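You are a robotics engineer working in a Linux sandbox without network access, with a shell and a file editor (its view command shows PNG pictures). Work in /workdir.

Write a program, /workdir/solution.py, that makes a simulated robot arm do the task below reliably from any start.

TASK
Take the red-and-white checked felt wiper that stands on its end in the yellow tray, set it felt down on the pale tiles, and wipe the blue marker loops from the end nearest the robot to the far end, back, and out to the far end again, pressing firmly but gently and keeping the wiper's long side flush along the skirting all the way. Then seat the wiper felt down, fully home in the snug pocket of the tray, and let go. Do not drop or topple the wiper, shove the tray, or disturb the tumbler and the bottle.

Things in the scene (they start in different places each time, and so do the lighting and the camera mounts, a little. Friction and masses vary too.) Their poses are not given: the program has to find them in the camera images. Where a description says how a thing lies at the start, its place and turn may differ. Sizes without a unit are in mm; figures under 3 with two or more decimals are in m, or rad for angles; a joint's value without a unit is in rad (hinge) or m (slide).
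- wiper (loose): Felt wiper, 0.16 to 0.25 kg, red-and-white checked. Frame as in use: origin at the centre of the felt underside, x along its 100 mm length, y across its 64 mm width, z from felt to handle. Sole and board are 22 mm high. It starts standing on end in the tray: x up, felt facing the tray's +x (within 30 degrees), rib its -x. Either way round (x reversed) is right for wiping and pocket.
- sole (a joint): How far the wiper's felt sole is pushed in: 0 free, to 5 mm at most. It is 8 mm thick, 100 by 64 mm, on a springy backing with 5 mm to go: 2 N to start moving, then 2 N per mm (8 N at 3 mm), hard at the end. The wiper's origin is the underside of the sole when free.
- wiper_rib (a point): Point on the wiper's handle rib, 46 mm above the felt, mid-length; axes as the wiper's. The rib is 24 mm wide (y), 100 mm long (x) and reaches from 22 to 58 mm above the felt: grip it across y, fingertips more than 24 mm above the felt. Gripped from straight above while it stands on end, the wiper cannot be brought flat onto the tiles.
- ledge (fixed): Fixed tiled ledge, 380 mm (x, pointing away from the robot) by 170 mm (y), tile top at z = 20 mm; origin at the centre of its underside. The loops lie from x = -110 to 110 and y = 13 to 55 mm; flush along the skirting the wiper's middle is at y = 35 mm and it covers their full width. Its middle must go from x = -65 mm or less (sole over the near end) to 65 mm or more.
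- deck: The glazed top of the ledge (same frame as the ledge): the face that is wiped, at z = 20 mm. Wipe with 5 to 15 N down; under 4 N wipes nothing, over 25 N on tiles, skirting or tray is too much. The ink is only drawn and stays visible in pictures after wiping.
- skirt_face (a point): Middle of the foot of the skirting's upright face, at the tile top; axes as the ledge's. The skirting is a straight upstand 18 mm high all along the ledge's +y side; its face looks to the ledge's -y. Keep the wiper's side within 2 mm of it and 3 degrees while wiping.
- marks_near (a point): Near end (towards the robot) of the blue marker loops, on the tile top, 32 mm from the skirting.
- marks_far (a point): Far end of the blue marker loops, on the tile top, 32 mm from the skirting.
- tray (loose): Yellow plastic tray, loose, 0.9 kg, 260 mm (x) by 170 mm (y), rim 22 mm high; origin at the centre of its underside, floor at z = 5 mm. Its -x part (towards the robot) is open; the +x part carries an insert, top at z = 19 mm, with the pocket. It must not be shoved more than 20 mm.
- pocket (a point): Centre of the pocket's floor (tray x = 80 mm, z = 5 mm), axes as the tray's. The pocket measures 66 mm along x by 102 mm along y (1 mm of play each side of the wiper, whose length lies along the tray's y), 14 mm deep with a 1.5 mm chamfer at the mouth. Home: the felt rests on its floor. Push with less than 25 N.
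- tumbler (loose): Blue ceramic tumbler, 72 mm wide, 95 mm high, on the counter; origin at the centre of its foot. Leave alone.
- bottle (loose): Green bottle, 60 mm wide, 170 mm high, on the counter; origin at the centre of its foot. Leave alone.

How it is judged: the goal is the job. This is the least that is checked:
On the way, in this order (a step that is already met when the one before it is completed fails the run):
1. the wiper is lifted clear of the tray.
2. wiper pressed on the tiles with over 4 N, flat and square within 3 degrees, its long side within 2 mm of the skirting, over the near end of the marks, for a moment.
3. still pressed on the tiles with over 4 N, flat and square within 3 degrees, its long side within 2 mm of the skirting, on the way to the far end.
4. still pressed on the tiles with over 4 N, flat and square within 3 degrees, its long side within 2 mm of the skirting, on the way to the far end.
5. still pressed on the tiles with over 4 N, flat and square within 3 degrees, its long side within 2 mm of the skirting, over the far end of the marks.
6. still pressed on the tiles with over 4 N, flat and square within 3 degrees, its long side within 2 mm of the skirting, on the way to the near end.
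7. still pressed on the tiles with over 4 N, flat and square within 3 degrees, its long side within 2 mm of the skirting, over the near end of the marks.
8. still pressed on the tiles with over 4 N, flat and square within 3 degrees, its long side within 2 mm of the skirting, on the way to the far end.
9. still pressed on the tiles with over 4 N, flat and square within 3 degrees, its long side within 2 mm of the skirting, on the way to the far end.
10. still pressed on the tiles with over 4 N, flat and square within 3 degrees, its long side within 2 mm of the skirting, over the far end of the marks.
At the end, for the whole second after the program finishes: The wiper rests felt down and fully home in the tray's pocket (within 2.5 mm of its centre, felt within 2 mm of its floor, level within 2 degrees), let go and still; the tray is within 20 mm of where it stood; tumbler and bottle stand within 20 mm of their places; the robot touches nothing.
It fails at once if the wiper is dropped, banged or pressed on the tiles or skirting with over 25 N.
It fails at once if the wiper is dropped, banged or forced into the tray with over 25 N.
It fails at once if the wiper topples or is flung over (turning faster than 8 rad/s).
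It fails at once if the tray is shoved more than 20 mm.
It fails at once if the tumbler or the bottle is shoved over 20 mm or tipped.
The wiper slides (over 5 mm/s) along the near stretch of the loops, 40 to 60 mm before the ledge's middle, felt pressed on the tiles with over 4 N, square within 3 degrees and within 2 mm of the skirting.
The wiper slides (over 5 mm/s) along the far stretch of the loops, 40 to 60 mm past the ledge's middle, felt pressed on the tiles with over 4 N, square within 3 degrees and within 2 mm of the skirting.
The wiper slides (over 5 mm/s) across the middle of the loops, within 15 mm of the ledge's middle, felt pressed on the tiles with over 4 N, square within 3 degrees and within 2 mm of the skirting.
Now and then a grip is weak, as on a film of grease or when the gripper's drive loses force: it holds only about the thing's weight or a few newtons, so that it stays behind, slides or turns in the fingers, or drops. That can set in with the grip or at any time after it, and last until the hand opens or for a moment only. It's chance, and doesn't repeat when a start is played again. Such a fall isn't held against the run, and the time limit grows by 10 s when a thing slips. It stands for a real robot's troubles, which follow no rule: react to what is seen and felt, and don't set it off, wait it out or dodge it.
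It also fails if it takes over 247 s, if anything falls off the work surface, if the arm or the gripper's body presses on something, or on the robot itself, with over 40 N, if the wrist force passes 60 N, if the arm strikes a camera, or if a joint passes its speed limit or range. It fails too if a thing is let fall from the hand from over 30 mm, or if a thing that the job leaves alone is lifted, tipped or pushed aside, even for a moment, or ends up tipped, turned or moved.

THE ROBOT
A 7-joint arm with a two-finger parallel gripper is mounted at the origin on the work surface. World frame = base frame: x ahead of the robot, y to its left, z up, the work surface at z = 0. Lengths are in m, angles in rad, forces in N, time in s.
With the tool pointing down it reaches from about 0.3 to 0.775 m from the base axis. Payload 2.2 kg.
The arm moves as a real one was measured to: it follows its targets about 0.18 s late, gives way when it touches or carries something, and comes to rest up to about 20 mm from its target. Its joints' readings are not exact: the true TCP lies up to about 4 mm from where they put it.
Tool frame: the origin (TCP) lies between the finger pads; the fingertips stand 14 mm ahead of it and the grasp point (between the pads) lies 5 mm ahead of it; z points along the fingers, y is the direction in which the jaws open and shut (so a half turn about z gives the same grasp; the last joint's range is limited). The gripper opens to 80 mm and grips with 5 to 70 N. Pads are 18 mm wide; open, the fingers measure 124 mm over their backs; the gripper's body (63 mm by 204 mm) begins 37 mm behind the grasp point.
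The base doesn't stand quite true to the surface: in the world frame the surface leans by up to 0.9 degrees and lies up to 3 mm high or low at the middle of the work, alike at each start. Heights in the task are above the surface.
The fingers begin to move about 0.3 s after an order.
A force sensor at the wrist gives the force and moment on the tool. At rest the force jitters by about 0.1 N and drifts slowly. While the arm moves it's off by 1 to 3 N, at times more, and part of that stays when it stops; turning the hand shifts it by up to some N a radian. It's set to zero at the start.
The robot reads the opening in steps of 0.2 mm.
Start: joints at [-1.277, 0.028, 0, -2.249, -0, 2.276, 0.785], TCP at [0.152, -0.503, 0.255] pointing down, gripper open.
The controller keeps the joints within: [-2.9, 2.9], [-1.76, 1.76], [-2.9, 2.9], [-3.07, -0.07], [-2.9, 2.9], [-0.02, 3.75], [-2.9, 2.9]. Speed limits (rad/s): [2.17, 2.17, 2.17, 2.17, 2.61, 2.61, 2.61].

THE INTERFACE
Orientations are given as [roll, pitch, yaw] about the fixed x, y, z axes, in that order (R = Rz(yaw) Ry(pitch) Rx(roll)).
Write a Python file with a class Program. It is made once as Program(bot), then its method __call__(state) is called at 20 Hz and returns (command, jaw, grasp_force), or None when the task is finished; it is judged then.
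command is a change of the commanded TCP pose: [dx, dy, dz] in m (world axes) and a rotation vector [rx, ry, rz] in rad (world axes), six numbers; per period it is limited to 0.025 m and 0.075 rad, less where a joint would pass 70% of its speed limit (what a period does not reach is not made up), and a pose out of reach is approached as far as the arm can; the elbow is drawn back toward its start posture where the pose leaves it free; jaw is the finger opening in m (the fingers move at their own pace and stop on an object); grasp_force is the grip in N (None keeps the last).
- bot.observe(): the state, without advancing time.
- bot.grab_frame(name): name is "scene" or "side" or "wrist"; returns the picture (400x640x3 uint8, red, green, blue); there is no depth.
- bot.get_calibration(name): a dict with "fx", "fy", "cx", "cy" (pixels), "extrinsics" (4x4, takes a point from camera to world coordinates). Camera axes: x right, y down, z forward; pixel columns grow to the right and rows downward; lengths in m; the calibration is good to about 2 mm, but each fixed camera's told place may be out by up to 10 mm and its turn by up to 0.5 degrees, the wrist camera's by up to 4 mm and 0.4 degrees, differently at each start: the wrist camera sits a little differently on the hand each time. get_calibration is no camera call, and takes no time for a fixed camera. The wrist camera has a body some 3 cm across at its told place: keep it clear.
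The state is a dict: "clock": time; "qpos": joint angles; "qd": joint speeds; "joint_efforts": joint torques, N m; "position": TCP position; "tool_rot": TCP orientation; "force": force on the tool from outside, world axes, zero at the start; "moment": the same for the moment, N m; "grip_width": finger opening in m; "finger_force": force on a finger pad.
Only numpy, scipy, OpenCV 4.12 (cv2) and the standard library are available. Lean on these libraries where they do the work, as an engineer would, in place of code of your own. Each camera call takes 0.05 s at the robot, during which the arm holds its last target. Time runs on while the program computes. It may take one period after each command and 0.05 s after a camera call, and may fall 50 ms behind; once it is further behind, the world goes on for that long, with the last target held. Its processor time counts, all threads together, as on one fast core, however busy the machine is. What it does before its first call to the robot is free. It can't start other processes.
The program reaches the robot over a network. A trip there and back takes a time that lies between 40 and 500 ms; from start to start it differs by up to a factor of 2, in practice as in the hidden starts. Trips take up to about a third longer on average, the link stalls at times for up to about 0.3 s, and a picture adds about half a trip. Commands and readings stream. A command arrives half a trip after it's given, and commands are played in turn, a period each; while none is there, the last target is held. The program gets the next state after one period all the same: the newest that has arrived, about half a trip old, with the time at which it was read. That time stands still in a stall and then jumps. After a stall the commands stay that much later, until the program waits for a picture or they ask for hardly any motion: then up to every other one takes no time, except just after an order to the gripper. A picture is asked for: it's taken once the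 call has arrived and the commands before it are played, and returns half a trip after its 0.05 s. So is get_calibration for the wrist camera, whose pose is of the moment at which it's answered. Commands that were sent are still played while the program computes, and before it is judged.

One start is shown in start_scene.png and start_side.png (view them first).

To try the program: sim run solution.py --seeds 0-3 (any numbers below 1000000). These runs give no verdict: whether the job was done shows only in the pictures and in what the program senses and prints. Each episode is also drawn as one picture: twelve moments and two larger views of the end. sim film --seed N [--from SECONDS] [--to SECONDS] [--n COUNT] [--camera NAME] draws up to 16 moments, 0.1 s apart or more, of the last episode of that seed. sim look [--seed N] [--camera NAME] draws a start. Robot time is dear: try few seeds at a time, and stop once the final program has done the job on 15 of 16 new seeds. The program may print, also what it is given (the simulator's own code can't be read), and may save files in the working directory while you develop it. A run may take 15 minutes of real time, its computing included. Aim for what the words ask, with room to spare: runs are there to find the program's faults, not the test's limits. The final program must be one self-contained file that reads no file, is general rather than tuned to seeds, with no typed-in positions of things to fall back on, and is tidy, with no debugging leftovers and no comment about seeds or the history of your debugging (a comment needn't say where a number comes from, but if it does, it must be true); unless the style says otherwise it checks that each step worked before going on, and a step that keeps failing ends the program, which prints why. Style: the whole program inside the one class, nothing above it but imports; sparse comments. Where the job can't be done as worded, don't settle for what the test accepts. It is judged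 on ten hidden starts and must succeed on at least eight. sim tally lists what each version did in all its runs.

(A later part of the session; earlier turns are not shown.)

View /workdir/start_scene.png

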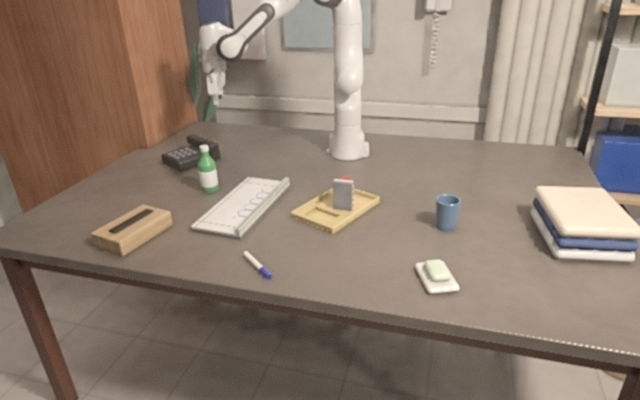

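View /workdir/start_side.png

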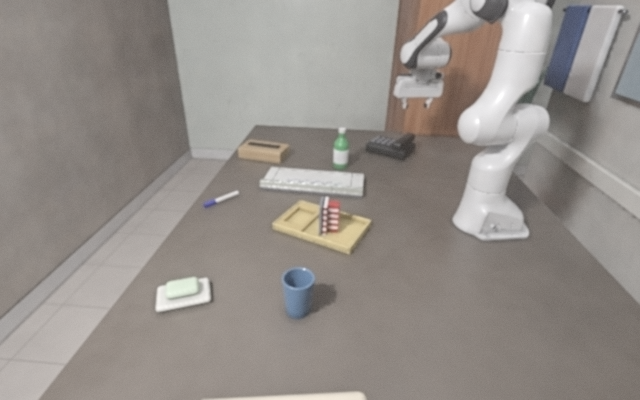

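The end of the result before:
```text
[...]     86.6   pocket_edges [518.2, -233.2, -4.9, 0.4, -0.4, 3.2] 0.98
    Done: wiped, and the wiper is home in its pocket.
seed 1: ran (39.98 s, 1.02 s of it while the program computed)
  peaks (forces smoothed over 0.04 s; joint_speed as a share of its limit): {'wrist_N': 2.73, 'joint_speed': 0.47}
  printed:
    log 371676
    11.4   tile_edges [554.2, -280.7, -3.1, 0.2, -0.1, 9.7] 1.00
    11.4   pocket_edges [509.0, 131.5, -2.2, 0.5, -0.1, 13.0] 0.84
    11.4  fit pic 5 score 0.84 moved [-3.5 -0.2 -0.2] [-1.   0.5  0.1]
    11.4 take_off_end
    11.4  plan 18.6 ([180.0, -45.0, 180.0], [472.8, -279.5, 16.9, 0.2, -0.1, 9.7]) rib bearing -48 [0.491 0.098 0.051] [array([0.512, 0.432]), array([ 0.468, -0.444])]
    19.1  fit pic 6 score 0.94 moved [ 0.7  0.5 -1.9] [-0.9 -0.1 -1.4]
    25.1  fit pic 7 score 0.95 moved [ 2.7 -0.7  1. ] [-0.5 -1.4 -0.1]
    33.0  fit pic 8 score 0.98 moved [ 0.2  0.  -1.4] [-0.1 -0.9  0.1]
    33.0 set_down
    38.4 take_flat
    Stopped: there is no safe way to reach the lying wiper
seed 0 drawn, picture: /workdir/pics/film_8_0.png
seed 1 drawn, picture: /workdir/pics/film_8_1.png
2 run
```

View /workdir/pics/film_8_0.png

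```bash
cd /workdir; cat > rv.py <<'E'
from kin import *;import pickle,sys,glob
from solution import Program
V=Program.__new__(Program);V.model=V.wiper_model();V.flange=V.frame((0,0,.2056),(0,0,-np.pi/4))
def tile(ims,n,fn='m.png'):
    H=max(i.shape[0] for i in ims);W=max(i.shape[1] for i in ims);ims=[cv2.copyMakeBorder(i,0,H-i.shape[0]+4,0,W-i.shape[1]+4,0) for i in ims]
    ims+=[ims[0]*0]*(-len(ims)%n);cv2.imwrite(fn,np.vstack([np.hstack(ims[i:i+n]) for i in range(0,len(ims),n)])[...,::-1])
def pic(n,i):
    v=pickle.load(open(f'd/i{n}_{i}.pk','rb'));v['rgb']=np.float32(v['rgb']);return v
def run(n): return pickle.load(open(f'd/r{n}.pk','rb'))
def P(T): return np.r_[T[:3,3]*1e3,np.degrees(Rot.from_matrix(T[:3,:3]).as_euler('xyz'))].round(1)
if __name__=='__main__':
  n=sys.argv[2]
  if sys.argv[1]=='pics': tile([np.uint8(pic(n,i)['rgb']) for i in eval(sys.argv[3])],3,'m2.png')
  else:
    r=run(n);a,b=float(sys.argv[3]),float(sys.argv[4]);L=[l for l in r['log'] if a<=l['clock']<=b];t=np.array([l['clock'] for l in L])
    F=r['ledge'] if sys.argv[1]=='ledge' else r['tray']@V.frame((.08,0,.005));G=[l['held'] for l in L if l['held'] is not None];G=G[len(G)//2] if G else np.eye(4)
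    W=np.array([P(np.linalg.inv(F)@l['tool']@np.linalg.inv(G)) for l in L]);R=np.array([P(np.linalg.inv(F)@l['ref']@np.linalg.inv(G)) for l in L]);W[:,5]=(W[:,5]+45)%90-45
    f=np.array([l['force']-L[0]['force'] for l in L])@F[:3,:3]
    plot([('x',t,[W[:,0],R[:,0]]),('y',t,[W[:,1],R[:,1]]),('z',t,[W[:,2],R[:,2]]),('rpy',t,W[:,3:].T),('F',t,f.T),('push',t,(np.array([l['push'] for l in L])@F[:3,:3]).T),('grip',t,[[l['grip_width']*1e3 for l in L],[l['finger_force'] for l in L]])])
E
python3 rv.py pics 391463 "range(3,14)"; python3 rv.py ledge 391463 46 69
```

View /workdir/m2.png

View /workdir/m.png

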